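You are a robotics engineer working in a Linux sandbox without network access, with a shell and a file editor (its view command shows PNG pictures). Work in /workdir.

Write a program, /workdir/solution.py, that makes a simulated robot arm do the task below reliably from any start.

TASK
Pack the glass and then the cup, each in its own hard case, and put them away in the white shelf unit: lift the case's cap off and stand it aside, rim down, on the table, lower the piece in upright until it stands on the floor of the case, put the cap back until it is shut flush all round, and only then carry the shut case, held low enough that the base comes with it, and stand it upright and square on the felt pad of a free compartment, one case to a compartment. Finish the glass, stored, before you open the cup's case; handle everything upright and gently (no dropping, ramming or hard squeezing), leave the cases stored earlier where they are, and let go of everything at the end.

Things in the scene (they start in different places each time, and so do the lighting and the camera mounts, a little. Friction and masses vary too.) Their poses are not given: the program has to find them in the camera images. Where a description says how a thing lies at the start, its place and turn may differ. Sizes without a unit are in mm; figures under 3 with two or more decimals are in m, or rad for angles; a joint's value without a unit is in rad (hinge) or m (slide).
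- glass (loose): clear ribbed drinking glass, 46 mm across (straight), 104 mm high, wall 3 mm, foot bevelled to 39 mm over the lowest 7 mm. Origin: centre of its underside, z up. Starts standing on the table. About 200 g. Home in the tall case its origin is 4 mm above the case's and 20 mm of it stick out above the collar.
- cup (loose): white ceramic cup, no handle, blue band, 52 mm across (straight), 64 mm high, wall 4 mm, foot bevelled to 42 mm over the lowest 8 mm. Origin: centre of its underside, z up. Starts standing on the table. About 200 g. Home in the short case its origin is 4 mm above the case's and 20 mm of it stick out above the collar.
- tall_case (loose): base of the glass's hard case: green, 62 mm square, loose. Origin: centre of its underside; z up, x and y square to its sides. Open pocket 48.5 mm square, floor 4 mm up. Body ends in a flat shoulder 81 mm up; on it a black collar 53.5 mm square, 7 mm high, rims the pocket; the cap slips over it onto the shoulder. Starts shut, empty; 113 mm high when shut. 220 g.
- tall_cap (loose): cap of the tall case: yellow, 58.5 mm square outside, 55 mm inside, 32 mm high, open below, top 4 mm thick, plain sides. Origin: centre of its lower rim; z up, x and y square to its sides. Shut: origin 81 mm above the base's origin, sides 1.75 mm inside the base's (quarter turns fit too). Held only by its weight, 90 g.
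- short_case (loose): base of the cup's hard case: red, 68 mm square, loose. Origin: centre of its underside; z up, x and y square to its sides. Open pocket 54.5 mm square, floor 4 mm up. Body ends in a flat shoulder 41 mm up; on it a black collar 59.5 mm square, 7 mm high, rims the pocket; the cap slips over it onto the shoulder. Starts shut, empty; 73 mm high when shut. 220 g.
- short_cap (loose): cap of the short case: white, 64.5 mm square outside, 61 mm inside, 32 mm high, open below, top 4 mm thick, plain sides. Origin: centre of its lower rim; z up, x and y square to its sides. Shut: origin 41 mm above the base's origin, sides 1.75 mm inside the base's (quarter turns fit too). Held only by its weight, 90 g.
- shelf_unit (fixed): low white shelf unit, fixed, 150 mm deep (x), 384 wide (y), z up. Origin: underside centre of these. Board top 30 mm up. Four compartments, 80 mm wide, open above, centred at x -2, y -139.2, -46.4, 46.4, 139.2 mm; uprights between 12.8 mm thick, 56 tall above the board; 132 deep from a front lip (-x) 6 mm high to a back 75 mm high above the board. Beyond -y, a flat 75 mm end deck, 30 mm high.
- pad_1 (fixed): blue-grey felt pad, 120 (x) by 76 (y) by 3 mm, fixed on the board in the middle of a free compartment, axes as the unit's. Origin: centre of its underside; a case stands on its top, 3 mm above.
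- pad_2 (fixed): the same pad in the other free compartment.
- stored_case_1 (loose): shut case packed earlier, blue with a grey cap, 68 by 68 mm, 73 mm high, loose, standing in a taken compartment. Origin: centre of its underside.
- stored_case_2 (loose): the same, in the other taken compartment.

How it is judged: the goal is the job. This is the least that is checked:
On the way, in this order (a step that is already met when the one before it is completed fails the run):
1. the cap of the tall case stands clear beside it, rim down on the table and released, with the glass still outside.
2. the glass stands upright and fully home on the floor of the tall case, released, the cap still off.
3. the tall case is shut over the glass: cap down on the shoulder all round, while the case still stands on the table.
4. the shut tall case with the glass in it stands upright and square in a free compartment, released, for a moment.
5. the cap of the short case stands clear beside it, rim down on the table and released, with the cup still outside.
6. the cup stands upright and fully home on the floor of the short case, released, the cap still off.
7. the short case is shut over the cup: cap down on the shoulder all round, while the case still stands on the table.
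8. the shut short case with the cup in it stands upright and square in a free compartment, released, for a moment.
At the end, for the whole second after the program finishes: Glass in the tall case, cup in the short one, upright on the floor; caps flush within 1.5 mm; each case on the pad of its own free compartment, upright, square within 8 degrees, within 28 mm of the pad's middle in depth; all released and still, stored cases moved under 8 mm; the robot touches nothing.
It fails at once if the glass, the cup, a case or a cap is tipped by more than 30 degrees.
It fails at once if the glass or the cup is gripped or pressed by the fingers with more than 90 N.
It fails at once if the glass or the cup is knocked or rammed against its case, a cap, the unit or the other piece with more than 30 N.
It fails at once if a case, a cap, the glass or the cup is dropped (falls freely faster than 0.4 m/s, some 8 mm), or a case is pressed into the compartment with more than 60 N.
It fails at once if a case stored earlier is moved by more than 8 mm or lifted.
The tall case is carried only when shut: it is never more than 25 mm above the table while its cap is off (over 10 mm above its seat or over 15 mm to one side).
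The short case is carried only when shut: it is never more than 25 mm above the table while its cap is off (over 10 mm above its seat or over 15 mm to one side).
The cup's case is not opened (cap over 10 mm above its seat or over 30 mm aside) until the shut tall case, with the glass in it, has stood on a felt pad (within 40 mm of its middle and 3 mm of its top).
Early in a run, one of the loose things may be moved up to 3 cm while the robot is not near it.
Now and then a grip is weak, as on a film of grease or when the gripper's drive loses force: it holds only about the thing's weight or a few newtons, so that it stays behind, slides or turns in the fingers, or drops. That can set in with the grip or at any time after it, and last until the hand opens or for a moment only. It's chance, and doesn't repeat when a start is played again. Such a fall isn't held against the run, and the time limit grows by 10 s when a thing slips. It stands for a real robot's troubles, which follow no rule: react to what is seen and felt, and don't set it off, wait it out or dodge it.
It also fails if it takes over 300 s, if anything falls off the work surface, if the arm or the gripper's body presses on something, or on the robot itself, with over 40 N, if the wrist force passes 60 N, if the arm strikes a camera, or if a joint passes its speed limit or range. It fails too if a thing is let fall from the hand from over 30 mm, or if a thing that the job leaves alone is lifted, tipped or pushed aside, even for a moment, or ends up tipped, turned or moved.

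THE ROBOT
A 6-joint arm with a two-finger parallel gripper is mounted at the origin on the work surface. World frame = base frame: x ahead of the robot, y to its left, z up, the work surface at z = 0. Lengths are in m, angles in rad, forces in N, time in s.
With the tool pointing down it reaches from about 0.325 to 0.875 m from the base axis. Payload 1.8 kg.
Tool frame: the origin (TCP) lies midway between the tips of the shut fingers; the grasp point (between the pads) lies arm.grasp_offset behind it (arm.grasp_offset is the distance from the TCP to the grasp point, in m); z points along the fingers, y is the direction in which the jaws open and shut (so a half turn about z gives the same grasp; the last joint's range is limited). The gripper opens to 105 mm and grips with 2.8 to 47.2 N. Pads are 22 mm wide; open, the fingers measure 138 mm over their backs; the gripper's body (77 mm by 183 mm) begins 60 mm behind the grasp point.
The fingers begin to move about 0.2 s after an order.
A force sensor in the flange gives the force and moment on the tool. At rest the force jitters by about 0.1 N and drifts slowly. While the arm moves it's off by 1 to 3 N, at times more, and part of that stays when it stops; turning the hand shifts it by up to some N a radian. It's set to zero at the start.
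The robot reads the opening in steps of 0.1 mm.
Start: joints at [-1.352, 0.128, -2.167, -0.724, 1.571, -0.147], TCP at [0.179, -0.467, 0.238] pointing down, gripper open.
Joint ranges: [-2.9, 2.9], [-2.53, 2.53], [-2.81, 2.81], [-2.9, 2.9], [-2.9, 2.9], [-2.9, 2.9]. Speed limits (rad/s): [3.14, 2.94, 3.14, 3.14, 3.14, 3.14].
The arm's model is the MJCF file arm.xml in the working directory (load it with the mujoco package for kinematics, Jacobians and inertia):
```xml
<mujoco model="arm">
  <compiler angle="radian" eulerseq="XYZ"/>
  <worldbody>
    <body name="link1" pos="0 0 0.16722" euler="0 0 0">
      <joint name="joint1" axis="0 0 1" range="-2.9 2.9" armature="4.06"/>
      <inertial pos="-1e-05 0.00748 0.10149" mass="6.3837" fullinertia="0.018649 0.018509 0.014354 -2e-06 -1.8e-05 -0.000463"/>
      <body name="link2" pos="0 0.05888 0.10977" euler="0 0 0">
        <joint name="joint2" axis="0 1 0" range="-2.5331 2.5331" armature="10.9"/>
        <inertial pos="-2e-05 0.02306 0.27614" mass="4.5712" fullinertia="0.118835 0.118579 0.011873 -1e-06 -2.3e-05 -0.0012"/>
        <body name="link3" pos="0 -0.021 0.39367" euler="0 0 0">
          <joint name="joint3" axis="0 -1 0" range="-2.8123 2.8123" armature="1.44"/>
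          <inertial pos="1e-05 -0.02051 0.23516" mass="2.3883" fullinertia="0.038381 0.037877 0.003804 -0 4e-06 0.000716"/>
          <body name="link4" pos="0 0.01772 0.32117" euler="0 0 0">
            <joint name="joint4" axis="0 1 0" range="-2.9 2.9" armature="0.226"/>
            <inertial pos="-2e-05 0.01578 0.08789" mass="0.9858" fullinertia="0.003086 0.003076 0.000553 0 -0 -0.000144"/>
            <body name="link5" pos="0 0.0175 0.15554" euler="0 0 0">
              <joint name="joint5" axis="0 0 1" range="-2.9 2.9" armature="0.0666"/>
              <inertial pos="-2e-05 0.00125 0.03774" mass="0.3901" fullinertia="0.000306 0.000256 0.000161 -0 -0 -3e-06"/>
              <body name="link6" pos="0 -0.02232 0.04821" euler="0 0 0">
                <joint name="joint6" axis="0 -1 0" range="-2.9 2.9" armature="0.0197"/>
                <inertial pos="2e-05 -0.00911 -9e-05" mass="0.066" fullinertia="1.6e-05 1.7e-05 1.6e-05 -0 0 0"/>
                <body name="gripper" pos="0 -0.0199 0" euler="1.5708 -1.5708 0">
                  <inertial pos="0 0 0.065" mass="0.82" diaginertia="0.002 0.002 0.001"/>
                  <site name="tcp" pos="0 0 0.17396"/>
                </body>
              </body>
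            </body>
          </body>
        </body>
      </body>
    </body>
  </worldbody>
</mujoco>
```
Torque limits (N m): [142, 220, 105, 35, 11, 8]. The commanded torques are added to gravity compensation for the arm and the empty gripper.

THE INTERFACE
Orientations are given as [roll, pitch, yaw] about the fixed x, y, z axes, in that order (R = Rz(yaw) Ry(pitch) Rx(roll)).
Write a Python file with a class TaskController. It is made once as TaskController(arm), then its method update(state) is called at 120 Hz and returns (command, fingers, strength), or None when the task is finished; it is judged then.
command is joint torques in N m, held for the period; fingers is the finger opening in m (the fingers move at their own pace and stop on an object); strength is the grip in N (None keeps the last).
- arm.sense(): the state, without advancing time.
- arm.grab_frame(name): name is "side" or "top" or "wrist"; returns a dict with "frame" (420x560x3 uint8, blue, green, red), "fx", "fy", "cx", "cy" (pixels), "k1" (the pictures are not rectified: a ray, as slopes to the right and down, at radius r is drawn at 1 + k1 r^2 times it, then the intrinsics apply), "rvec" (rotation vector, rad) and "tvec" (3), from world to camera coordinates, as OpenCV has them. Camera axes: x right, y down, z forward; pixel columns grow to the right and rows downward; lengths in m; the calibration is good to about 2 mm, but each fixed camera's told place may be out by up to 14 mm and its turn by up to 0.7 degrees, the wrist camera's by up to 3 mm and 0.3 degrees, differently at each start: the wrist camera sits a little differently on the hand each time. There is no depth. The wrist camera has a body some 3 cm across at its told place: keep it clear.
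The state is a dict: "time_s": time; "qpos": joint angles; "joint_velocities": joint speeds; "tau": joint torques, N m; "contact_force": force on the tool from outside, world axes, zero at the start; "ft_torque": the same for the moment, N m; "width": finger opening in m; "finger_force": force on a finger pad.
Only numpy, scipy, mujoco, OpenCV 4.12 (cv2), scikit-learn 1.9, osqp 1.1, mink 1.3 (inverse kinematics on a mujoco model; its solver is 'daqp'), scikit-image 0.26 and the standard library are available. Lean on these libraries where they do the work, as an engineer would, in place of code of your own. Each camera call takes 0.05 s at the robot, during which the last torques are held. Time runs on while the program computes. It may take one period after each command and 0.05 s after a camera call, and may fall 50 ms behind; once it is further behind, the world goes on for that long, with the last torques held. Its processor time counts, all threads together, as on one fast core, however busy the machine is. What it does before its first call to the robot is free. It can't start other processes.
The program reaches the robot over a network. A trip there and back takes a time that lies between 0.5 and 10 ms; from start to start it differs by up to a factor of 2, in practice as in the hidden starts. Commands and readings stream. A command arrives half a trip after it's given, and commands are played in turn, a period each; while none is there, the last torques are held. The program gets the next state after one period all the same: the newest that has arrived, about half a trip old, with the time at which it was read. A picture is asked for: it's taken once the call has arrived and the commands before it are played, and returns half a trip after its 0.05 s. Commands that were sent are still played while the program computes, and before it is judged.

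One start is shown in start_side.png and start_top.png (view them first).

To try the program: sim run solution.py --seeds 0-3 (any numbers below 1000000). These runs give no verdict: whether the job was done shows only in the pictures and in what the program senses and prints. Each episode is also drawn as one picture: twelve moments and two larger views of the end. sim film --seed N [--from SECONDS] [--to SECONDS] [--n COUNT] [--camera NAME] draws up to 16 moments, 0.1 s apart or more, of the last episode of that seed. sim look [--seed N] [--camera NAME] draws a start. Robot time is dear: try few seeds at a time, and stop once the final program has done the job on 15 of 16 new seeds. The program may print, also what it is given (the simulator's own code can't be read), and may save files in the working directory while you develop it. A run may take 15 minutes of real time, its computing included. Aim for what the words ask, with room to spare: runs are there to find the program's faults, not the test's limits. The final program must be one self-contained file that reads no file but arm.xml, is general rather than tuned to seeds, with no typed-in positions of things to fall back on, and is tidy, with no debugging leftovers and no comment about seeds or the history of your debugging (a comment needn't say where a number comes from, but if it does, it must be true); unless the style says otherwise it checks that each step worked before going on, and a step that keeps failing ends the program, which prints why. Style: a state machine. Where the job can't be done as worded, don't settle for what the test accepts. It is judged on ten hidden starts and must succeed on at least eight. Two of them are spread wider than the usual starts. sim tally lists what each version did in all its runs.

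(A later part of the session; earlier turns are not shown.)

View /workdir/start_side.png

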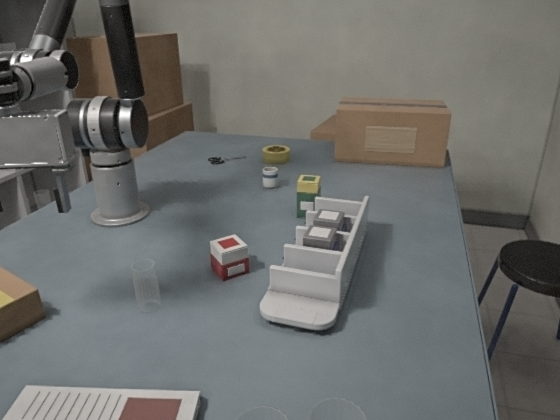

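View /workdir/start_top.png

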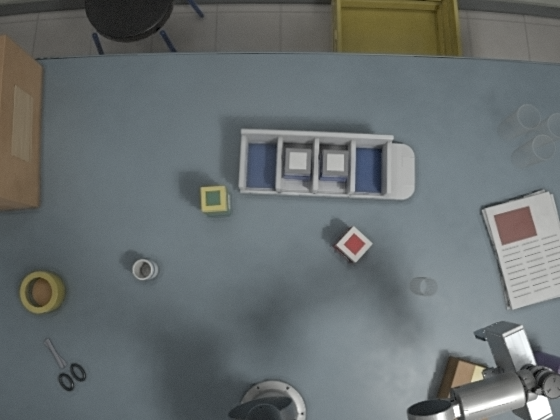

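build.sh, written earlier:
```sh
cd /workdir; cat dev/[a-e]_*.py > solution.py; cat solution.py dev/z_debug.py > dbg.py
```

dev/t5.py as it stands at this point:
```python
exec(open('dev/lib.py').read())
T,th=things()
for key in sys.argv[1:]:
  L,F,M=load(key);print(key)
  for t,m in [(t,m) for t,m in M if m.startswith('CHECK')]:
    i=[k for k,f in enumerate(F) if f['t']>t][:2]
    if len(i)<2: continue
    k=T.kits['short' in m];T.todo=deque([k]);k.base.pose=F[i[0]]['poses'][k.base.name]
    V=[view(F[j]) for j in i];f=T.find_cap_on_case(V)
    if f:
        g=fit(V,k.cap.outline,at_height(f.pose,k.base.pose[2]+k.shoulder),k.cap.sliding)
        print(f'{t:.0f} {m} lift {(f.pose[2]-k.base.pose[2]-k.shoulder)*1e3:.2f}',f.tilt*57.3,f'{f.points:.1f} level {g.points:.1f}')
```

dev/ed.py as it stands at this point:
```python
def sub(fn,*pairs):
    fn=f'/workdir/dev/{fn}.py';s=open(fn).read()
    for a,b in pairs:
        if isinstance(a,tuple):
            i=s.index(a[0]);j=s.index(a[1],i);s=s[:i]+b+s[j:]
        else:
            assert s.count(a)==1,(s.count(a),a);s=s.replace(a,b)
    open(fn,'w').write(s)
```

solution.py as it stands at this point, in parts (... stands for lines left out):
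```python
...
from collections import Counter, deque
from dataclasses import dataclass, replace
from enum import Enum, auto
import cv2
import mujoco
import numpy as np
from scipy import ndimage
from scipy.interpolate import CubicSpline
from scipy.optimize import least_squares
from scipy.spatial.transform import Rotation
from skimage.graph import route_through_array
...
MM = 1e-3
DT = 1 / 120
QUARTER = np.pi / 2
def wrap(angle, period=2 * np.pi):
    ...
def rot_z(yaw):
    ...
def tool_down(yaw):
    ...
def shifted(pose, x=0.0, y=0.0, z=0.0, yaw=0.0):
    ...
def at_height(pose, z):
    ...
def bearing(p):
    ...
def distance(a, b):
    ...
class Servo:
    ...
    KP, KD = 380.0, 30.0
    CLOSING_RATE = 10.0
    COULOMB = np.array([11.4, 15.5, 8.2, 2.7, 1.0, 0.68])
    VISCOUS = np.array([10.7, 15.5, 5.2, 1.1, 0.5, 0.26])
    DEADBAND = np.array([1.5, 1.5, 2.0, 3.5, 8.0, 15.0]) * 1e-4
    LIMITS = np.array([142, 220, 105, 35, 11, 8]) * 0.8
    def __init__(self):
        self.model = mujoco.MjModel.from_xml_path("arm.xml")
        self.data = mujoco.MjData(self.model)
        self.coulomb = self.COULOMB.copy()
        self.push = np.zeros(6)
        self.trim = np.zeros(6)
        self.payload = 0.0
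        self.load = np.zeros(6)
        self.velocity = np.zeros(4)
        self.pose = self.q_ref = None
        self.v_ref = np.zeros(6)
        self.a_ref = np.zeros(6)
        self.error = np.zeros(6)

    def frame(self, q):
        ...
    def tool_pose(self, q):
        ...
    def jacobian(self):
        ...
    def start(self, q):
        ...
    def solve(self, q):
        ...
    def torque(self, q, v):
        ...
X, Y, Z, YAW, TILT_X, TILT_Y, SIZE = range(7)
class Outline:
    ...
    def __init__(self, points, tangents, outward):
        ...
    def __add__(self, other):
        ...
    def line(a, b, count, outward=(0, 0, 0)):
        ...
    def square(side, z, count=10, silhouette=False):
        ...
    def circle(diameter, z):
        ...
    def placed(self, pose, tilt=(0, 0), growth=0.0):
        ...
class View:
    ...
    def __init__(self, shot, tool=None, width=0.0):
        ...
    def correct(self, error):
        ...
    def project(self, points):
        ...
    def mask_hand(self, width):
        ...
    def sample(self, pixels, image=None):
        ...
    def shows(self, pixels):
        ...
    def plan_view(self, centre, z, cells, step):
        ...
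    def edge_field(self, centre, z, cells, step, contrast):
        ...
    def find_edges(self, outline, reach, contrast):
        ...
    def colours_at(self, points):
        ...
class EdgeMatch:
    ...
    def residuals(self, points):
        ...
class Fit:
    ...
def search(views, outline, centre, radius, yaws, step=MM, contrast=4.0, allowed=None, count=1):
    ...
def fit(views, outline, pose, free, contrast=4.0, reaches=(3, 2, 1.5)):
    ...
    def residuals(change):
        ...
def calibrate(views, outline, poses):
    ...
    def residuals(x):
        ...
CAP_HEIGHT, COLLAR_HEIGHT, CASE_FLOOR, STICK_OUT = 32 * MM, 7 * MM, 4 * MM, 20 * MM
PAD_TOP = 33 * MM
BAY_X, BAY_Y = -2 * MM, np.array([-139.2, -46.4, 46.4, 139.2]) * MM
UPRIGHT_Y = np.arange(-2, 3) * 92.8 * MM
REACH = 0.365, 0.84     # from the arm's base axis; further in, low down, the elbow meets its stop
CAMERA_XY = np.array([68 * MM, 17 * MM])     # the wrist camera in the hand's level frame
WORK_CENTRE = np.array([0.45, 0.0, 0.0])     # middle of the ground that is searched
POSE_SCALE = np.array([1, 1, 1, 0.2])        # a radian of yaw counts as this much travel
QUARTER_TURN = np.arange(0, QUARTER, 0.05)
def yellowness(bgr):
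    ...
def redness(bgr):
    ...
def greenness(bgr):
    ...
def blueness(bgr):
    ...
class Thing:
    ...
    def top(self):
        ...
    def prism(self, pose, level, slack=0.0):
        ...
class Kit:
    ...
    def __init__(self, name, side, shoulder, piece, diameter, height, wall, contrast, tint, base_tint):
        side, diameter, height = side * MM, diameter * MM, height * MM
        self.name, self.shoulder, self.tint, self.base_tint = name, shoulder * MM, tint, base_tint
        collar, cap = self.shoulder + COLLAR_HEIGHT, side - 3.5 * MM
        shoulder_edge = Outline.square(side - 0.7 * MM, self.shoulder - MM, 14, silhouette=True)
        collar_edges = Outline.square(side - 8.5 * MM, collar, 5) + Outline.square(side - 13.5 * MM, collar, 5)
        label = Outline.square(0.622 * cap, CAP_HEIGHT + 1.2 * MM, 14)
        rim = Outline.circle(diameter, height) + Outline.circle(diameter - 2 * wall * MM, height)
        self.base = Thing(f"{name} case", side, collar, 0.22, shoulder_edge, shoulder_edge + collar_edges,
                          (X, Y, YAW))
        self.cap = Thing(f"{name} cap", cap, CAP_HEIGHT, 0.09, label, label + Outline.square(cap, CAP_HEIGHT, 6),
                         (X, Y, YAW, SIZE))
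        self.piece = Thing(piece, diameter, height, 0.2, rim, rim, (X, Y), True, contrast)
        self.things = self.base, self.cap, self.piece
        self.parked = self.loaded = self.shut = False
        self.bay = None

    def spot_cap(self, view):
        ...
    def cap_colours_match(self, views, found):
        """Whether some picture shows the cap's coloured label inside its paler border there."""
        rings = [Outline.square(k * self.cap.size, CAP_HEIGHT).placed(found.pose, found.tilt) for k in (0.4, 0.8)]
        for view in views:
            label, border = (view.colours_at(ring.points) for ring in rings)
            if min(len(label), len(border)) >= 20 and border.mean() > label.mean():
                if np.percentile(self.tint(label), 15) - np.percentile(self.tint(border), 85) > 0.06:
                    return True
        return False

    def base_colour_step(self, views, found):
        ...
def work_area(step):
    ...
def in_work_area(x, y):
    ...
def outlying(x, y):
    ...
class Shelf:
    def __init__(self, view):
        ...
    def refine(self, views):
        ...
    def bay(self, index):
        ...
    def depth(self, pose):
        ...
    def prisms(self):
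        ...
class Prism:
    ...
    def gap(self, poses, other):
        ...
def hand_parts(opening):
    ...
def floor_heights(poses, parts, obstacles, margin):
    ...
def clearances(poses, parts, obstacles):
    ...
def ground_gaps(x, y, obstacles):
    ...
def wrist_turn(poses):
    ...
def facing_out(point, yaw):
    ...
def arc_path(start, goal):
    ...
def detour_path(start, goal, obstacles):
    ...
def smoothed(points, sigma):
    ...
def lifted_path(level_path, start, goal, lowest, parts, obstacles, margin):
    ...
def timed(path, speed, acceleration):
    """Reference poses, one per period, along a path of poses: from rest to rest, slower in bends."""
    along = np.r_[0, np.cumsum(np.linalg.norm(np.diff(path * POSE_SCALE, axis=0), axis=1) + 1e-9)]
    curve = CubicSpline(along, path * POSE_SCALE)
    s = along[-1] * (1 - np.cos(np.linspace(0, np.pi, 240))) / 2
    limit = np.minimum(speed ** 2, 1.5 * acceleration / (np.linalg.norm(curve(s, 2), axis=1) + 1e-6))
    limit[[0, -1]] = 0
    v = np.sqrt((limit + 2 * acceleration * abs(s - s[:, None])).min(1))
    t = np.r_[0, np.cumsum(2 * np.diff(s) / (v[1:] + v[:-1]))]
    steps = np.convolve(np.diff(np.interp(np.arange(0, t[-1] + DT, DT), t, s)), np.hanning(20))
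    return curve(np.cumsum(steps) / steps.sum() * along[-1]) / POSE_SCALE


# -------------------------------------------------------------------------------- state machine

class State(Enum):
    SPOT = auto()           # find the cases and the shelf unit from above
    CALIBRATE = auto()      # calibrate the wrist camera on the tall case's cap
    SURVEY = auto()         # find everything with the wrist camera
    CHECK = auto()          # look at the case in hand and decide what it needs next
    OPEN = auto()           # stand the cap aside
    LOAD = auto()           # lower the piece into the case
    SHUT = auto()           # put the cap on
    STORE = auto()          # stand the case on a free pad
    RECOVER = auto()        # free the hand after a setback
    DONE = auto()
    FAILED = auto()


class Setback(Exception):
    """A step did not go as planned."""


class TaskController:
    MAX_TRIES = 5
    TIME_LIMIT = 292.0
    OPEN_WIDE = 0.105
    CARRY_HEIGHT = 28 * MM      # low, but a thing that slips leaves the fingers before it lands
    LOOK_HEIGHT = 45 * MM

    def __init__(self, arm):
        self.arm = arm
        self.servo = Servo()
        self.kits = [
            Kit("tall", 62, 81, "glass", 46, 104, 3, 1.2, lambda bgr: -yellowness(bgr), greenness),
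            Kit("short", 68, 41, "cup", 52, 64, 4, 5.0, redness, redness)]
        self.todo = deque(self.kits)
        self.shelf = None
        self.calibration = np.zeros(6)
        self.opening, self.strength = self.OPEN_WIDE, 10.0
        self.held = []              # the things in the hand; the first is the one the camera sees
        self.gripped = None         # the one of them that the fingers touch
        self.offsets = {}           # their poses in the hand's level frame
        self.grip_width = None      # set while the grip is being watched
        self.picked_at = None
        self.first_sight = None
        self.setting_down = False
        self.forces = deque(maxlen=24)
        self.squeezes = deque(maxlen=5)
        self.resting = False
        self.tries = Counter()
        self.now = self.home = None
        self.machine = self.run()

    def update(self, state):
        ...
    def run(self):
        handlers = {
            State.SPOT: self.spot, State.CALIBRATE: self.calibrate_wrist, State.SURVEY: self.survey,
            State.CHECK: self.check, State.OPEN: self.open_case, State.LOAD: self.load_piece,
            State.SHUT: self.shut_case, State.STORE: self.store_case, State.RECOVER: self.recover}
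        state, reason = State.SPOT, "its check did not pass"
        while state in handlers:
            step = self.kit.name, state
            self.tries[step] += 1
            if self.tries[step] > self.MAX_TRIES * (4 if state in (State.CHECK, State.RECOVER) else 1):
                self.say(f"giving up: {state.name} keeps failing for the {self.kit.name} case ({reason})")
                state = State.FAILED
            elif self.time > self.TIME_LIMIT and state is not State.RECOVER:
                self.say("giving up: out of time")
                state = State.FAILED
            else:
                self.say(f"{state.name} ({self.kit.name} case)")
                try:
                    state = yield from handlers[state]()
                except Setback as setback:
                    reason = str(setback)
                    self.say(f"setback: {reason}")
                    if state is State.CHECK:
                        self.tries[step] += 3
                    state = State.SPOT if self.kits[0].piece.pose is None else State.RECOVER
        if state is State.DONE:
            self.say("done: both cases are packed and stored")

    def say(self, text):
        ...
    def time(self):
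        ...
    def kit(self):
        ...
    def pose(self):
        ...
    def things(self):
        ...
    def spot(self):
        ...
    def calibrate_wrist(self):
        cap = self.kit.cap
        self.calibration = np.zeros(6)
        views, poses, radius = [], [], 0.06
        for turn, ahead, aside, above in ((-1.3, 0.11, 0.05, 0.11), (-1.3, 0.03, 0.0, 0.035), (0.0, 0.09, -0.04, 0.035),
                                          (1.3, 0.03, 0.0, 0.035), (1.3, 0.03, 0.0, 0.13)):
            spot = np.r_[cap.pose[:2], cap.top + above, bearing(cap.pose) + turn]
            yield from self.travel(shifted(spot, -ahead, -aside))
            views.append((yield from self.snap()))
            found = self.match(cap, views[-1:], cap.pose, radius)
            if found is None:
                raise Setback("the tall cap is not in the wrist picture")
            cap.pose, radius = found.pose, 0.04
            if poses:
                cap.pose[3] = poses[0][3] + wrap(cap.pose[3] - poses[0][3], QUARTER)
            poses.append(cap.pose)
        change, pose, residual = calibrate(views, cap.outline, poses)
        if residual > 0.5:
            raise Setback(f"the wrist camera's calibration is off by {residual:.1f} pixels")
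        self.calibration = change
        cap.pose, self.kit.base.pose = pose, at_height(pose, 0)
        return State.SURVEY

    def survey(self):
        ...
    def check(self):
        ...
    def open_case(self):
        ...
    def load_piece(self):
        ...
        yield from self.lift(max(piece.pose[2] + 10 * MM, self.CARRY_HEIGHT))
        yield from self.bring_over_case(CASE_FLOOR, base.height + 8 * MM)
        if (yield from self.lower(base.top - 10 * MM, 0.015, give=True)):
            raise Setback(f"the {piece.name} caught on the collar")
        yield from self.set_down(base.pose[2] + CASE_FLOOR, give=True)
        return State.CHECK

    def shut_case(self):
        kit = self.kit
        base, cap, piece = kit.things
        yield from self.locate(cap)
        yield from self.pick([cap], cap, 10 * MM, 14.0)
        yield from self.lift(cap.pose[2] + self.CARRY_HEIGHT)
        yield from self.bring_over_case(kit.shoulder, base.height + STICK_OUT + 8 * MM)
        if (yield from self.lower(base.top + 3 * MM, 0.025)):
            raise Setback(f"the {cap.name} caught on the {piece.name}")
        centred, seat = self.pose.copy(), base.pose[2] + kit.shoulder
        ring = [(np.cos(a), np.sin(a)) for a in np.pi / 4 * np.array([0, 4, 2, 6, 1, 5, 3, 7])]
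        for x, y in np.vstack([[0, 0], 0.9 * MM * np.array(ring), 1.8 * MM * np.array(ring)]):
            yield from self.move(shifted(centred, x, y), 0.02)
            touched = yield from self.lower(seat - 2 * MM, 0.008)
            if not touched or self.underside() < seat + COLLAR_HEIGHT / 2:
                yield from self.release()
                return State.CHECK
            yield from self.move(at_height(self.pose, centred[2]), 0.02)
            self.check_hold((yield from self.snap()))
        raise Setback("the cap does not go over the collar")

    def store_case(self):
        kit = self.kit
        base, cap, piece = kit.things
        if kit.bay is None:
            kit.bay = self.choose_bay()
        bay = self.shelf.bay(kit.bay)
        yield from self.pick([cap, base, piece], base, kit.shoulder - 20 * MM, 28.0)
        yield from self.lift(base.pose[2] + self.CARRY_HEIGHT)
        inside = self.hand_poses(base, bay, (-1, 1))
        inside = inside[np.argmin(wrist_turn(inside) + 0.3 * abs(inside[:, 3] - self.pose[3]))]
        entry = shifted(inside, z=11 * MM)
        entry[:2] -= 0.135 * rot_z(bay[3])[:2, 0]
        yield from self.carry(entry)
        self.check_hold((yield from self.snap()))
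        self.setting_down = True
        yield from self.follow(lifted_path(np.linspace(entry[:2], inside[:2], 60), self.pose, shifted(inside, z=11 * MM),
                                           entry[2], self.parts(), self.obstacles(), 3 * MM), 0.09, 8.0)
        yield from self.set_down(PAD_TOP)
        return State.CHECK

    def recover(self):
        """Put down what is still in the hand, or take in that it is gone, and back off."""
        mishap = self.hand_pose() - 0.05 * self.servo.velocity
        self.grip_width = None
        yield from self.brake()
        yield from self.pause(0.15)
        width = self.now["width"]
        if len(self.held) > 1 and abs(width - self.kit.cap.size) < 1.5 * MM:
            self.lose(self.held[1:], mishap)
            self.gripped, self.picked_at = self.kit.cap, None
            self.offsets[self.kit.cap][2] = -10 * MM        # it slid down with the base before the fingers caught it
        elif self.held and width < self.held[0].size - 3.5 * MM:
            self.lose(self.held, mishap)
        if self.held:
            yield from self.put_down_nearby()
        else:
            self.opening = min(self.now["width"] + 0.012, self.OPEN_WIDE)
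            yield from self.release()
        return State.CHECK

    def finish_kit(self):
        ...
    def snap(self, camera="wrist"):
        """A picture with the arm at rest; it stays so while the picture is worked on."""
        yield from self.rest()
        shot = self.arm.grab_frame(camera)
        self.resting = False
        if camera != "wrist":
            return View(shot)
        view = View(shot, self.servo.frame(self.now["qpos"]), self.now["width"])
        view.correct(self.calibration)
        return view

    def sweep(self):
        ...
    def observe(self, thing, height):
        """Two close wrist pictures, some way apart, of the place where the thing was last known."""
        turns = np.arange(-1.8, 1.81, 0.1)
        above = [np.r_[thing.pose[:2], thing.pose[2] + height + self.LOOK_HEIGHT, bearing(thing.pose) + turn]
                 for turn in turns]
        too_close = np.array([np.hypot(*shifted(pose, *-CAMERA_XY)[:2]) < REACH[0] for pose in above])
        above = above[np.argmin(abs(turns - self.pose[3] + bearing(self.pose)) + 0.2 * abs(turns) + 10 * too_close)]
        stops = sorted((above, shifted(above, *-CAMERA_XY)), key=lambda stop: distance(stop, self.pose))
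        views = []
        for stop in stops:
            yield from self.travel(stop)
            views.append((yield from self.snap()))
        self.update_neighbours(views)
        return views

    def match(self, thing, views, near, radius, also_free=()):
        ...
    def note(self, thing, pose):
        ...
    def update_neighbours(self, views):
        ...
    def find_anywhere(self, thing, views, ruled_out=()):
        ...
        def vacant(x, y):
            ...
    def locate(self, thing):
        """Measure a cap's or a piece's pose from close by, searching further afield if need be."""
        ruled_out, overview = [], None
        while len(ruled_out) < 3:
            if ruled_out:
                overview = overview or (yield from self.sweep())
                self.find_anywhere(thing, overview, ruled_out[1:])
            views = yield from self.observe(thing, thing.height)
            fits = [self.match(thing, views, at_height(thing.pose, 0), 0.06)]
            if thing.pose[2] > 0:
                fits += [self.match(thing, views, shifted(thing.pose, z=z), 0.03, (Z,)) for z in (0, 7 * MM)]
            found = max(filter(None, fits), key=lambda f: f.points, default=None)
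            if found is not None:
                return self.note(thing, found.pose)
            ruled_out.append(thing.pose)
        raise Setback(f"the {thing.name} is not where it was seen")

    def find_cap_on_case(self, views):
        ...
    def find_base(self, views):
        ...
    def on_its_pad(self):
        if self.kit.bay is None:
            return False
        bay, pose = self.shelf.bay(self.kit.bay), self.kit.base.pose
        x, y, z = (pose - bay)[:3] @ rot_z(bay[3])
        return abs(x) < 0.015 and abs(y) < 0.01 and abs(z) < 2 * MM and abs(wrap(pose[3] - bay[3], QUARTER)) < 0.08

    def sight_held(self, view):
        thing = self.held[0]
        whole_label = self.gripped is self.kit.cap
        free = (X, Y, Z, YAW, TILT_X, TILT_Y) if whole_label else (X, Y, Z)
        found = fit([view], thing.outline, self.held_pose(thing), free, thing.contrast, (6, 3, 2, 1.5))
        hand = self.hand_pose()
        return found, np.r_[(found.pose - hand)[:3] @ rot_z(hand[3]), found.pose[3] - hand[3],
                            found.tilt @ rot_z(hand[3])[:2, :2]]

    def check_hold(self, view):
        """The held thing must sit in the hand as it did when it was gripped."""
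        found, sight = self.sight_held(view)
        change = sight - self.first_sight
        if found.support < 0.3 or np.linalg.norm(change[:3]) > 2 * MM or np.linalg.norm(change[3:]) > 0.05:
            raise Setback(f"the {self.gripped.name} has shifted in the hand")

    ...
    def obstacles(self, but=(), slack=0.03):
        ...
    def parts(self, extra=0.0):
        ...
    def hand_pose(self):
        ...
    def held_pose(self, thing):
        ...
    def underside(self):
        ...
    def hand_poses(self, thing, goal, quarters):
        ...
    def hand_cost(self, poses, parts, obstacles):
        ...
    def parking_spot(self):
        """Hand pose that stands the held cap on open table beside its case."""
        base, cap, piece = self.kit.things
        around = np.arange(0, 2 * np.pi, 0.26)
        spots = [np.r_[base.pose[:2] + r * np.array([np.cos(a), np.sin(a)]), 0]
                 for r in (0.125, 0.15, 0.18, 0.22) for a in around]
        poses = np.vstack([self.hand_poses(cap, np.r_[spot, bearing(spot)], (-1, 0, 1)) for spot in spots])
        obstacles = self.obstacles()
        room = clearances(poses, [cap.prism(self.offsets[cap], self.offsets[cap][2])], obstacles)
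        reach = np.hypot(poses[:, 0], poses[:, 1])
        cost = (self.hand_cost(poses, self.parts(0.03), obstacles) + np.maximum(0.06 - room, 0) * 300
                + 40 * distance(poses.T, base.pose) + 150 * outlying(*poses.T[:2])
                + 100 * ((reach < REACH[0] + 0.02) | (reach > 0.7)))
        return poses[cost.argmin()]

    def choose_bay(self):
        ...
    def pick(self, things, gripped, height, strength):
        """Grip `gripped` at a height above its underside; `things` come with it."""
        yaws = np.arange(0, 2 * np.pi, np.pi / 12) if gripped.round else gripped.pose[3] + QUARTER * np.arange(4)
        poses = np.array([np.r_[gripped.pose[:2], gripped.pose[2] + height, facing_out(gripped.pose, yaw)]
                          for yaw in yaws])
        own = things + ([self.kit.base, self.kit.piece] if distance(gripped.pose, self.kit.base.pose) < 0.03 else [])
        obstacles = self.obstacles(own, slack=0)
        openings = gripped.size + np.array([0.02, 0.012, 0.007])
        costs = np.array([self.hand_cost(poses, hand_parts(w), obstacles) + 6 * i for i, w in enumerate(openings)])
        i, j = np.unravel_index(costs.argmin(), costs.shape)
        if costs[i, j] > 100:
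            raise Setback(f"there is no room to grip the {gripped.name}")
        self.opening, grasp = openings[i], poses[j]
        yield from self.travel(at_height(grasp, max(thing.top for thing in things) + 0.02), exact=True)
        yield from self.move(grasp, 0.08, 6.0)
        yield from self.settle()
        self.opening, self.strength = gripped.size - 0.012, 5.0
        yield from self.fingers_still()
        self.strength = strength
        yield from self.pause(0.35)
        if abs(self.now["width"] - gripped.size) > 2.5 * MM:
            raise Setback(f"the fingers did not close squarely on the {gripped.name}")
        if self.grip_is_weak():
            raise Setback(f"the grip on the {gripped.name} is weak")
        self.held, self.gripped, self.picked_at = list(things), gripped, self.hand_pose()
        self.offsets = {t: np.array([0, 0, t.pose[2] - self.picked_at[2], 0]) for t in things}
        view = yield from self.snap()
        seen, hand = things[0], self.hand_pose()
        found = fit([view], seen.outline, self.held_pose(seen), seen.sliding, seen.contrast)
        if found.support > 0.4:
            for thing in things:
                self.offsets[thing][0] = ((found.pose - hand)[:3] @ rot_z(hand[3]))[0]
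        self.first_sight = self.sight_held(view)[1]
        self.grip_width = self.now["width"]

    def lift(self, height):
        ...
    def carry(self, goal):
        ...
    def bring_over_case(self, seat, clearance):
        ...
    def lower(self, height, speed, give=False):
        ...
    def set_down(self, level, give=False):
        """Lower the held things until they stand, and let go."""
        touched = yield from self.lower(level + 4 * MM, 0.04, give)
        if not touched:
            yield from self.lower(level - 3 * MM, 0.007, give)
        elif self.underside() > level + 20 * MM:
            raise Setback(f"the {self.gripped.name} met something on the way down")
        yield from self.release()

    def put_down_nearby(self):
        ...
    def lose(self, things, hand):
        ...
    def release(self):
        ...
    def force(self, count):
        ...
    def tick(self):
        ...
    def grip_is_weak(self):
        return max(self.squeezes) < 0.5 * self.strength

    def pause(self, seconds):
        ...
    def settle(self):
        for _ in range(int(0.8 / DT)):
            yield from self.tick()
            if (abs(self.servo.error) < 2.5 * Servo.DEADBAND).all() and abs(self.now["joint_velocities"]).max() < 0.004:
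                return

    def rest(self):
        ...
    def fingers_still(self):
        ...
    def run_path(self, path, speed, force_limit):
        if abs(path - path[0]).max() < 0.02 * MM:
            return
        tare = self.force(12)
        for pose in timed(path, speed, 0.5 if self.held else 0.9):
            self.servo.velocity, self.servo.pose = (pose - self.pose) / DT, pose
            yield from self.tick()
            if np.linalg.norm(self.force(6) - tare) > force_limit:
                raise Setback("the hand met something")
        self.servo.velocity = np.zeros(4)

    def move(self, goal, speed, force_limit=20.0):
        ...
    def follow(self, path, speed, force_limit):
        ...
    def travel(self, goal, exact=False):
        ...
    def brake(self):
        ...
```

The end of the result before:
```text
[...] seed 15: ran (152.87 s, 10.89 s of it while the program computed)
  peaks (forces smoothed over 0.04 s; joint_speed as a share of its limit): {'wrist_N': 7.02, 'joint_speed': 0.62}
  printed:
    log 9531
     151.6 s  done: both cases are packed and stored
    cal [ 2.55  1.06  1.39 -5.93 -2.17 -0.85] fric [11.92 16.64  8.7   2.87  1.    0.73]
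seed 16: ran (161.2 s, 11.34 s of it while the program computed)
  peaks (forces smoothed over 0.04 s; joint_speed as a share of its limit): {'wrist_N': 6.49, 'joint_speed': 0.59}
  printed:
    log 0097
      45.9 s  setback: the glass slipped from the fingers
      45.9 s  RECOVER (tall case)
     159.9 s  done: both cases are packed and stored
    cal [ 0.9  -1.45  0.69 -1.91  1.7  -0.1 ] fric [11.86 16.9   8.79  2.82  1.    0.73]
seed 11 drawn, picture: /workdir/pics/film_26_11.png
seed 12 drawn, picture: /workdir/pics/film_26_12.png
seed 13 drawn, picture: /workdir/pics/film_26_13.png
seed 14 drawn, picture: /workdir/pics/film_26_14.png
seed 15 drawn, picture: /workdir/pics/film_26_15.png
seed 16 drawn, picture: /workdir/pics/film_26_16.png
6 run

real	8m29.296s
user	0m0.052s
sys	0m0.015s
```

```bash
cd /workdir; python - <<'E'
exec(open('dev/lib.py').read())
T,th=things()
L,F,M=load('0715');msgs(M,0,.6);v=view(F[0]);k=T.kits[0];p=k.spot_cap(v)
for st in search([v],k.cap.pattern,p,.012,QUARTER_TURN,MM,6,count=3):
    f=fit([v],k.cap.outline,st,k.cap.sliding);print(f,k.cap_colours_match([v],f))
    l,b=(v.colours_at(Outline.square(x*k.cap.size,.032).placed(f.pose).points) for x in (.4,.8));print(np.percentile(k.tint(l),[15,50])*100,np.percentile(k.tint(b),[85,50])*100,l.mean(),b.mean())
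a=F[0]['shot']['frame']
L,F,M=load('9954');msgs([m for m in M if 'None' not in m[1]],105,150);i=[k for k,f in enumerate(F) if f['t']>114][0]
sheet([a]+[F[j]['shot']['frame'] for j in range(i-3,i+2)])
L,F,M=load('1911');msgs([m for m in M if 'None' not in m[1]],76,90)
E
```

View /workdir/m.png

```text
   0.0 SPOT (tall case)
   0.5     match tall cap [0] near [ 506. -376.   81.] -> None
   0.5 setback: the tall case is not in the overhead picture
   0.5 SPOT (tall case)
Fit(pose=array([ 0.51, -0.38,  0.08,  1.49]), tilt=array([0., 0.]), support=np.float64(1.0), points=np.float64(55.270390128020836)) False
[-3.13 -2.17] [-8.67 -9.49] 83.22 145.5535
Fit(pose=array([ 0.51, -0.38,  0.08,  1.49]), tilt=array([0., 0.]), support=np.float64(1.0), points=np.float64(55.13972713678426)) False
[-3.13 -2.12] [-8.67 -9.49] 83.22967 145.55577
Fit(pose=array([ 0.51, -0.38,  0.08,  1.49]), tilt=array([0., 0.]), support=np.float64(1.0), points=np.float64(55.08473941747967)) False
[-3.13 -2.16] [-8.67 -9.47] 83.23644 145.54372
 106.5     match short cap [51, 52] near [389.63  11.23   0.  ] -> [389.49  11.27   0.     1.49] tilt [0. 0.] sup 1.00 n 108.2
 106.5 CHECK (short case)
 108.5     match short cap [53, 54] near [389.49  11.27   0.  ] -> [389.5   11.34   0.     1.31] tilt [0. 0.] sup 1.00 n 85.6
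 108.5     match short case [53, 54] near [521.22  82.99   0.  ] -> [521.01  82.97   0.    23.7 ] tilt [0. 0.] sup 0.90 n 84.4
 108.5 LOAD (short case)
 111.1     match cup [55, 56] near [493.95 262.27   0.  ] -> [493.97 262.64   0.     0.  ] tilt [0. 0.] sup 0.68 n 136.2
 111.1     match cup [55, 56] near [493.97 262.64   0.  ] -> [493.96 262.63   0.     0.  ] tilt [0. 0.] sup 0.67 n 136.1
 113.5     sight cup [57] [  0.53   0.04 -46.11   0.     0.     0.  ] sup 0.62 n 44 w 50.6 ff 14.0 off [ -0.15   0.   -47.91   0.  ]
 114.3     sight cup [58] [ -0.3    0.05 -48.43   0.     0.     0.  ] sup 0.74 n 51 w 50.6 ff 14.0 off [ -0.15   0.   -47.91   0.  ]
 114.3 setback: the cup has shifted in the hand
 114.3 RECOVER (short case)
 115.2     lower to 22.0 touched False at 22.01
 117.3     lower to -3.0 touched True at 0.03
 118.4 CHECK (short case)
 120.2     match short cap [59, 60] near [389.5   11.34   0.  ] -> [389.52  11.33   0.     1.31] tilt [0. 0.] sup 1.00 n 85.9
 120.2     match short case [59, 60] near [521.01  82.97   0.  ] -> [521.02  82.96   0.    23.82] tilt [0. 0.] sup 0.90 n 86.0
 120.2 LOAD (short case)
 122.8     match cup [61, 62] near [494.06 262.85   0.  ] -> [493.8  262.59   0.     0.  ] tilt [0. 0.] sup 0.69 n 138.1
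 122.8     match cup [61, 62] near [493.8  262.59   0.  ] -> [493.8  262.59   0.     0.  ] tilt [0. 0.] sup 0.68 n 137.9
 125.2     sight cup [63] [  0.45   0.07 -46.26   0.     0.     0.  ] sup 0.62 n 46 w 50.6 ff 14.0 off [ -0.11   0.   -47.93   0.  ]
 126.1     sight cup [64] [ -0.16  -0.01 -48.15   0.     0.     0.  ] sup 0.67 n 49 w 50.6 ff 14.0 off [ -0.11   0.   -47.93   0.  ]
 127.8     sight cup [65] [ -0.17  -0.12 -48.22   0.     0.     0.  ] sup 0.64 n 49 w 50.6 ff 14.0 off [ -0.11   0.   -47.93   0.  ]
 127.8 setback: the cup has shifted in the hand
 127.8 RECOVER (short case)
 129.4     lower to 21.9 touched False at 21.99
 131.5     lower to -3.0 touched True at 0.02
 132.6 CHECK (short case)
 134.4     match cup [66, 67] near [513.27 166.37   0.  ] -> [512.89 166.56   0.     0.  ] tilt [0. 0.] sup 0.75 n 104.6
 134.4     match short cap [66, 67] near [389.52  11.33   0.  ] -> [389.51  11.33   0.     1.33] tilt [0. 0.] sup 1.00 n 86.5
 134.4     match short case [66, 67] near [521.02  82.96   0.  ] -> [521.01  82.94   0.    23.67] tilt [0. 0.] sup 0.92 n 86.1
 134.4 LOAD (short case)
 136.8     match cup [68, 69] near [512.89 166.56   0.  ] -> [512.84 166.25   0.     0.  ] tilt [0. 0.] sup 0.67 n 134.6
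 136.8     match cup [68, 69] near [512.84 166.25   0.  ] -> [512.84 166.25   0.     0.  ] tilt [0. 0.] sup 0.68 n 134.6
 139.2     sight cup [70] [  0.33  -0.33 -47.01   0.     0.     0.  ] sup 0.59 n 46 w 51.3 ff 14.0 off [  0.01   0.   -47.96   0.  ]
 140.1     sight cup [71] [ -0.01  -0.26 -48.08   0.     0.     0.  ] sup 0.64 n 51 w 51.3 ff 14.0 off [  0.01   0.   -47.96   0.  ]
 141.4     sight cup [72] [ -0.13  -0.06 -48.19   0.     0.     0.  ] sup 0.64 n 50 w 51.3 ff 14.0 off [  0.01   0.   -47.96   0.  ]
 141.4     match short case [72] near [521.01  82.94   0.  ] -> [520.92  82.96   0.    23.99] tilt [0. 0.] sup 0.93 n 50.2
 142.6     sight cup [73] [ -0.32  -0.26 -48.69   0.     0.     0.  ] sup 0.65 n 50 w 51.3 ff 14.0 off [  0.01   0.   -47.96   0.  ]
 144.2     lower to 38.0 touched False at 37.98
 145.4     lower to 8.0 touched False at 8.04
 146.2     lower to 1.0 touched True at 3.99
 147.3 CHECK (short case)
 149.1     match short cap [74, 75] near [389.51  11.33   0.  ] -> [389.51  11.32   0.     1.38] tilt [0. 0.] sup 1.00 n 85.6
 149.1     match short case [74, 75] near [520.92  82.96   0.  ] -> [521.01  82.98   0.    23.8 ] tilt [0. 0.] sup 0.85 n 81.3
 149.1     match cup [74, 75] near [521.01  82.98   4.  ] -> [520.84  82.93   4.04   0.  ] tilt [0. 0.] sup 0.88 n 160.2
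 149.1 SHUT (short case)
  76.0     lower to 91.0 touched False at 90.99
  77.5     lower to 79.0 touched True at 80.91
  78.7 CHECK (tall case)
  80.4     match tall cap [36, 37] near [454.14 216.5   81.  ] -> [453.71 216.31  81.    27.38] tilt [0. 0.] sup 1.00 n 106.8
  80.4     match short cap [36, 37] near [349.66 268.99  41.  ] -> [349.65 268.99  41.    83.1 ] tilt [0. 0.] sup 1.00 n 71.0
  80.4     match tall cap [36, 37] near [453.66 216.31  81.  ] -> [453.08 215.64  80.92  27.37] tilt [-1.21  1.15] sup 1.00 n 107.9
  80.4     match tall cap [36, 37] near [453.66 216.31  88.  ] -> [453.03 215.65  80.88  27.37] tilt [-1.19  1.22] sup 1.00 n 108.0
  80.4     match tall cap [36, 37] near [453.66 216.31  97.  ] -> [448.5  216.68  83.82  26.89] tilt [0.46 9.4 ] sup 0.94 n 100.1
  80.4 STORE (tall case)
  83.7     sight tall cap [38] [-0.61 -0.15 18.72  0.    0.    0.  ] sup 1.00 n 23 w 61.9 ff 21.6 off [ 0.3   0.   20.04  0.  ]
  84.6     sight tall cap [39] [-1.14 -0.16 14.49  0.    0.    0.  ] sup 1.00 n 26 w 61.9 ff 28.0 off [ 0.3   0.   20.04  0.  ]
  84.6 setback: the tall case has shifted in the hand
  84.6 RECOVER (tall case)
  85.5     lower to 22.0 touched False at 21.82
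  87.2     lower to -3.0 touched True at 4.35
  88.5 CHECK (tall case)
```

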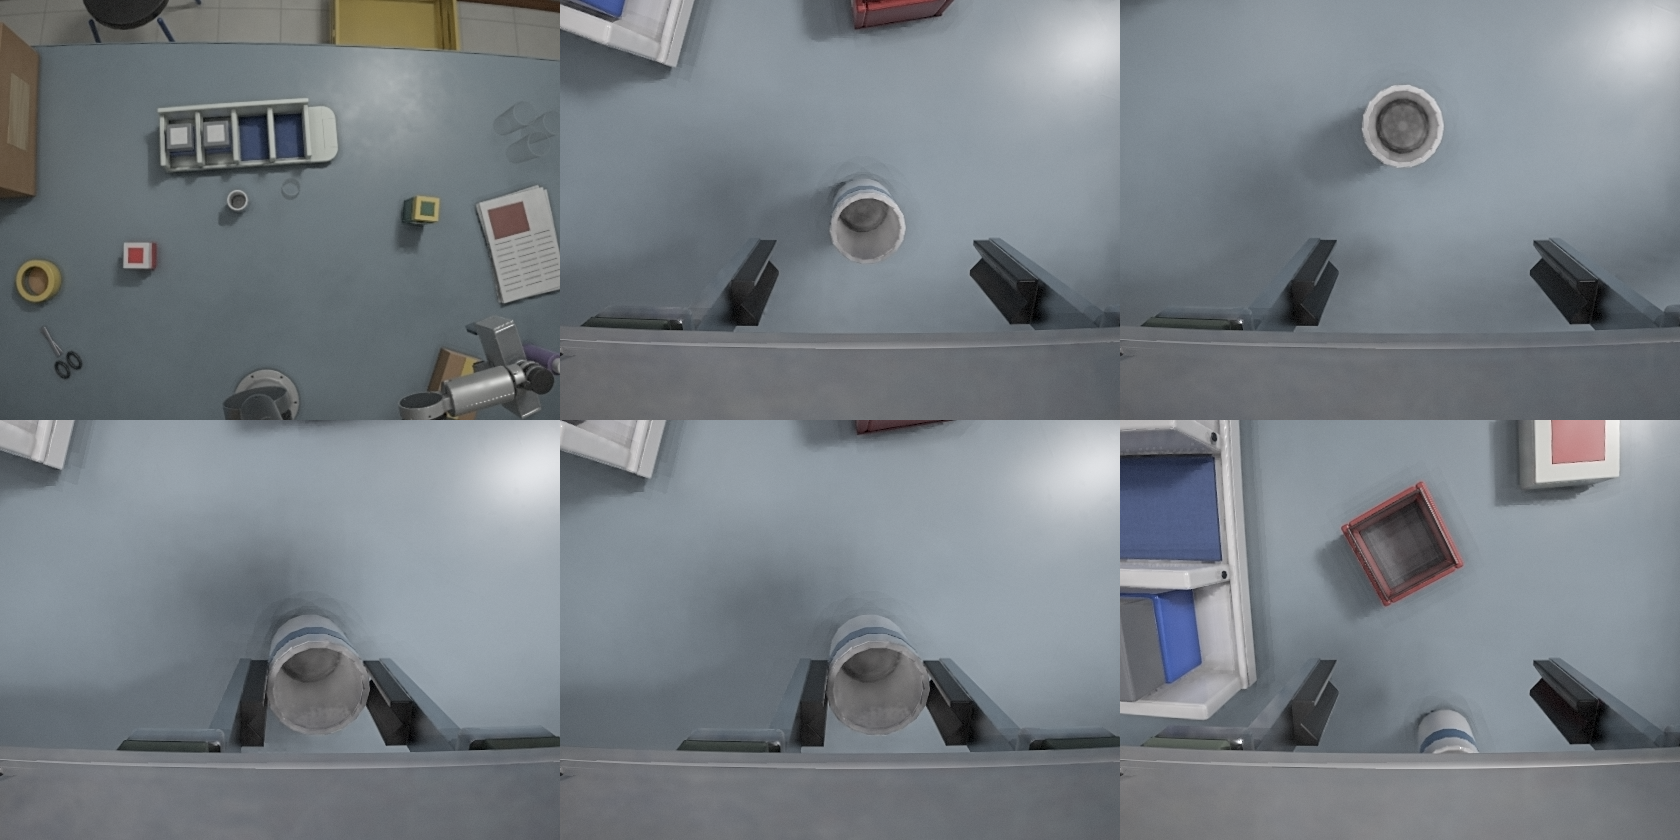

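```bash
cd /workdir; cat > dev/t6.py <<'E'
exec(open('dev/lib.py').read())
import glob,os
T,th=things()
for key in sorted({os.path.basename(n)[1:5] for n in glob.glob('data/r*')}):
  L,F,M=load(key);o=[]
  for k in T.kits:
    v=view(F[0]);p=k.spot_cap(v);f=fit([v],k.cap.outline,search([v],k.cap.pattern,p,.012,QUARTER_TURN,MM,6)[0],k.cap.sliding)
    def d(v,pose,tilt=(0,0)):
        l,b=(v.colours_at(Outline.square(x*k.cap.size,.032).placed(pose,tilt).points) for x in (.35,.81))
        return (np.percentile(k.tint(l),15)-np.percentile(k.tint(b),85),b.mean()/l.mean()) if min(len(l),len(b))>=20 else (np.nan,np.nan)
    tr=np.array([d(view(x),x['poses'][k.cap.name]) for x in F[14:] if np.hypot(*(x['tool'][0]-x['poses'][k.cap.name][:3])[:2])<.08 and not x['held']]).reshape(-1,2)
    fa=[]
    for t,m in M:
      if m.startswith('CHECK ('+k.name):
        i=[j for j,x in enumerate(F) if x['t']>t][:2];P=F[i[0]]['poses']
        if distance(P[k.cap.name],P[k.base.name])>.05:
          V=[view(F[j]) for j in i]
          for lift in (0,.007,.016,.027):
            for st in search(V,k.cap.pattern,shifted(P[k.base.name],z=k.shoulder+lift),.045,QUARTER_TURN,MM,6,count=3):
              g=fit(V,k.cap.outline,st,range(7))
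              if g.support>.65: fa.append(np.nanmax([d(v,g.pose,g.tilt)[0] for v in V]))
    print(key,k.name,'top %.3f %.2f'%d(v,f.pose),'wrist',np.sort(tr[:,0])[:3]*100,np.sort(tr[:,1])[:2],'false',len(fa),max(fa,default=0).__round__(3))
    r=[]
    for x in F[14:]:
      p=x['poses'][k.piece.name]
      if np.hypot(*(x['tool'][0]-p[:3])[:2])<.08 and distance(x['poses'][k.cap.name],p)>.05 and not x['held']:
        v=view(x);ol=k.piece.outline.placed(p);m=v.find_edges(ol,2,k.piece.contrast);e=-m.residuals(ol.points)*np.linalg.norm(v.centre-ol.points[0])/310*2e3
        r.append([np.median(e[m.index<48]),np.median(e[m.index>=48])])
    if r: print('     diam err',k.piece.name,np.median(r,0))
E
python dev/t6.py
```

```text
0097 tall top 0.099 1.84 wrist [11.27 11.28 11.72] [1.4 1.4] false 1 -0.004
     diam err glass [-0.86 -0.14]
0097 short top 0.194 1.72 wrist [17.38 18.4  18.43] [1.5 1.5] false 2 -0.074
     diam err cup [-0.66  0.13]
0715 tall top 0.075 1.74 wrist [] [] false 0 0
0715 short top 0.224 1.81 wrist [] [] false 0 0
1911 tall top 0.084 1.36 wrist [ 6.27 11.95 12.13] [1.   1.31] false 0 0
     diam err glass [-0.98 -0.23]
1911 short top 0.134 1.50 wrist [12.97 17.88 18.  ] [1.32 1.44] false 5 -0.05
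     diam err cup [-0.75  0.14]
9531 tall top 0.098 1.53 wrist [12.97 13.39 13.53] [1.32 1.37] false 2 -0.009
     diam err glass [-0.97 -0.07]
9531 short top 0.170 1.66 wrist [18.42 18.61 18.69] [1.48 1.48] false 3 -0.015
     diam err cup [-0.8   0.23]
9581 tall top 0.100 1.70 wrist [13.57 13.92 14.34] [1.42 1.45] false 2 -0.019
     diam err glass [-0.82 -0.12]
9581 short top 0.182 1.78 wrist [17.94 18.79 21.65] [1.59 1.61] false 5 -0.057
     diam err cup [-0.52  0.13]
9954 tall top 0.088 1.97 wrist [13.46 14.03 15.47] [1.42 1.48] false 7 -0.01
     diam err glass [-0.45  0.29]
9954 short top 0.206 1.87 wrist [20.88 21.24 21.49] [1.66 1.66] false 24 -0.016
     diam err cup [-0.8   0.18]
```

```bash
cd /workdir; python - <<'E'
import sys;sys.path.insert(0,'/workdir/dev')
from ed import sub
sub('d_scene',
("for k in (0.4, 0.8)]","for k in (0.35, 0.81)]"),(" and border.mean() > label.mean():",":"),("85) > 0.06","85) > 0.03"),
("inside its paler border","inside its border"),
("Outline.circle(diameter, height) +","Outline.circle(diameter - 0.7 * MM, height) +"),
("        shoulder_edge =","        # Rounded edges look a little smaller than the sizes; the label's size was measured in pictures.\n        shoulder_edge ="))
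sub('b_servo',("        self.velocity = np.zeros(4)\n",""))
s=open('dev/e_task.py').read().replace('self.servo.velocity','self.velocity');open('dev/e_task.py','w').write(s)
sub('e_task',
("        self.resting = False\n        self.tries","        self.velocity = np.zeros(4)\n        self.resting = False\n        self.tries"),
("MAX_TRIES = 5","MAX_TRIES = 6"),
(("            step = self.kit.name, state","                self.say(f\"giving up: {state"),'''            step = self.kit.name, state
            routine = state in (State.CHECK, State.RECOVER)     # these count only when they fail
            if self.tries[step] >= self.MAX_TRIES:
'''),
("                try:\n","                self.tries[step] += not routine\n                try:\n"),
("                    if state is State.CHECK:\n                        self.tries[step] += 3\n","                    self.tries[step] += routine\n"),
(("        views, poses, radius = [], [], 0.06","        change, pose"),'''        views, poses = [], []
        variation = 0.1 * (self.tries[self.kit.name, State.CALIBRATE] - 1)
        for turn, ahead, aside, above in self.CALIBRATION_STOPS:
            spot = np.r_[cap.pose[:2], cap.top + above, bearing(cap.pose) + turn + variation]
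            yield from self.travel(shifted(spot, -ahead, -aside))
            view = yield from self.snap()
            found = self.match(cap, [view], cap.pose, 0.06)
            if found is not None:
                found.pose[3] = cap.pose[3] + wrap(found.pose[3] - cap.pose[3], QUARTER)
                cap.pose = found.pose
                views.append(view)
                poses.append(found.pose)
        if len(views) < len(self.CALIBRATION_STOPS) - 1:
            raise Setback("the tall cap is not in the wrist pictures")
'''),
("    LOOK_HEIGHT = 45 * MM\n","""    LOOK_HEIGHT = 45 * MM
    # The hand's turn, how far the cap is ahead of it and to its left, and its height above the cap.
    CALIBRATION_STOPS = ((-1.3, 0.1, 0.05, 0.11), (-1.3, 0.03, 0.0, 0.035), (0.0, 0.09, -0.04, 0.035),
                         (1.3, 0.03, 0.0, 0.035), (1.3, 0.08, 0.06, 0.05), (1.3, 0.03, 0.0, 0.13))
"""),
("        above = above[np.argmin(abs(turns - self.pose[3] + bearing(self.pose)) + 0.2 * abs(turns) + 10 * too_close)]\n",
"""        wanted = self.pose[3] - bearing(self.pose)
        if self.look_afresh:
            wanted -= np.copysign(1.3, wanted)
        self.look_afresh = False
        above = above[np.argmin(abs(turns - wanted) + 0.2 * abs(turns) + 10 * too_close)]
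"""),
("        self.setting_down = False\n        self.forces","        self.setting_down = False   # past the point where a weak grip is a reason to turn back\n        self.look_afresh = False    # the last look failed, so take the next from another side\n        self.forces"),
("                    self.tries[step] += routine\n","                    self.tries[step] += routine\n                    self.look_afresh = state is State.CHECK\n"),
("            ruled_out.append(thing.pose)\n","            ruled_out.append(thing.pose)\n            self.look_afresh = True\n"),
("        self.first_sight = self.sight_held(view)[1]\n","        self.first_sight = np.r_[self.offsets[seen], 0, 0] if seen.round else self.sight_held(view)[1]\n"),
("        if found.support < 0.3 or np.linalg.norm(change[:3]) > 2 * MM or np.linalg.norm(change[3:]) > 0.05:","        moved = np.linalg.norm(change[:3] * [1, 1, 0.6 if self.gripped.round else 1])\n        if found.support < 0.3 or moved > 2 * MM or np.linalg.norm(change[3:]) > 0.05:"),
('''as it did when it was gripped."""''','''as it did when it was gripped; a rim's height is least sure."""'''),
("< 0.5 * self.strength","< 0.7 * self.strength"),
("self.lower(level + 4 * MM, 0.04, give)","self.lower(level + 6 * MM, 0.035, give)"),("level - 3 * MM, 0.007, give","level - 3 * MM, 0.008, give"),
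("        base, cap, piece = self.kit.things\n        around","        base, cap, _ = self.kit.things\n        around"),
("look at the case in hand and","look at the current case and"),
("""            self.offsets[self.kit.cap][2] = -10 * MM        # it slid down with the base before the fingers caught it
""","""            self.offsets[self.kit.cap][2] = -10 * MM    # it slid down with the base and was caught
"""),
("""        yield from self.follow(lifted_path(np.linspace(entry[:2], inside[:2], 60), self.pose, shifted(inside, z=11 * MM),
                                           entry[2], self.parts(), self.obstacles(), 3 * MM), 0.09, 8.0)
""","""        path = lifted_path(np.linspace(entry[:2], inside[:2], 60), self.pose, at_height(inside, entry[2]),
                           entry[2], self.parts(), self.obstacles(), 3 * MM)
        yield from self.follow(path, 0.09, 8.0)
"""),
("    def store_case(self):\n",'''    def store_case(self):
        """Carry the case to the front of its bay, slide it in just over the lip, and stand it down."""
'''),
("    def shut_case(self):\n",'''    def shut_case(self):
        """Put the cap on; if it lands on the collar, try again a little to one side."""
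'''),
("""            if (abs(self.servo.error) < 2.5 * Servo.DEADBAND).all() and abs(self.now["joint_velocities"]).max() < 0.004:
""","""            arrived = (abs(self.servo.error) < 2.5 * Servo.DEADBAND).all()
            if arrived and np.abs(self.now["joint_velocities"]).max() < 0.004:
"""),
("    def sight_held(self, view):\n",'''    def sight_held(self, view):
        """The held thing's fit, and its place, turn and tilt in the hand's level frame."""
'''),
)
E
sh dev/build.sh; awk 'length>120' solution.py; rm data/r*
(cat dbg.py; echo "PLAN=[('LOAD (tall','lower',.1,.3),('SHUT (tall','lower',.1,.3),('STORE (tall','carry',1.0,.09),('LOAD (short','stage',.05,.3),('STORE (short','lower',.0,.3)]"; cat dev/inject.py) > inj1.py
time sim run inj1.py --seeds 14,11
```

```text
seed 14: ran (243.0 s, 26.35 s of it while the program computed)
  peaks (forces smoothed over 0.04 s; joint_speed as a share of its limit): {'wrist_N': 6.64, 'joint_speed': 0.62}
  printed:
    log 0715
      51.4 s  INJECT underside 96
      52.0 s  setback: the glass slipped from the fingers
      52.0 s  RECOVER (tall case)
      63.8 s  INJECT underside 116
      64.4 s  setback: the tall cap slipped from the fingers
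      64.4 s  RECOVER (tall case)
      72.3 s  INJECT underside 28
      73.0 s  setback: the tall case slipped from the fingers
      73.0 s  RECOVER (tall case)
     126.7 s  setback: the short case is not standing where it was
     126.7 s  RECOVER (short case)
     140.4 s  INJECT underside 56
     140.9 s  setback: the cup slipped from the fingers
     140.9 s  RECOVER (short case)
     143.6 s  setback: the short case is not standing where it was
     143.6 s  RECOVER (short case)
     161.2 s  setback: the cup is nowhere to be seen standing on the table
     161.2 s  RECOVER (short case)
     180.1 s  setback: the cup is nowhere to be seen standing on the table
     180.1 s  RECOVER (short case)
     198.6 s  setback: the cup is nowhere to be seen standing on the table
     198.6 s  RECOVER (short case)
     217.8 s  setback: the cup is nowhere to be seen standing on the table
     217.8 s  RECOVER (short case)
     235.8 s  setback: the cup is nowhere to be seen standing on the table
     235.8 s  RECOVER (short case)
     241.0 s  giving up: LOAD keeps failing for the short case (the cup is nowhere to be seen standing on the table)
    cal [-0.77 -0.99 -0.18 -0.56 -1.96 -0.86] fric [11.91 15.99  8.77  2.84  1.    0.72]
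seed 11: ran (242.57 s, 28.78 s of it while the program computed)
  peaks (forces smoothed over 0.04 s; joint_speed as a share of its limit): {'wrist_N': 7.94, 'joint_speed': 0.6}
  printed:
    log 9954
      29.9 s  setback: the grip on the tall cap is weak
      29.9 s  RECOVER (tall case)
      56.2 s  INJECT underside 96
      56.8 s  setback: the glass slipped from the fingers
      56.8 s  RECOVER (tall case)
      69.3 s  INJECT underside 116
      69.8 s  setback: the tall cap slipped from the fingers
      69.8 s  RECOVER (tall case)
      77.8 s  INJECT underside 28
      78.2 s  setback: the tall case slipped from the fingers
      78.2 s  RECOVER (tall case)
     136.7 s  INJECT underside 56
     137.2 s  setback: the cup slipped from the fingers
     137.2 s  RECOVER (short case)
     154.1 s  setback: the cup is nowhere to be seen standing on the table
     154.1 s  RECOVER (short case)
     173.7 s  setback: the cup is nowhere to be seen standing on the table
     173.7 s  RECOVER (short case)
     193.5 s  setback: the cup is nowhere to be seen standing on the table
     193.5 s  RECOVER (short case)
     213.6 s  setback: the cup is nowhere to be seen standing on the table
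     213.6 s  RECOVER (short case)
     233.5 s  setback: the cup is nowhere to be seen standing on the table
     233.5 s  RECOVER (short case)
     240.6 s  giving up: LOAD keeps failing for the short case (the cup is nowhere to be seen standing on the table)
    cal [-0.08 -1.57 -2.02 -1.39  4.28 -0.  ] fric [11.95 16.13  8.67  2.83  1.    0.72]
seed 11 drawn, picture: /workdir/pics/film_28_11.png
seed 14 drawn, picture: /workdir/pics/film_28_14.png
2 run

real	7m3.680s
user	0m0.037s
sys	0m0.026s
```

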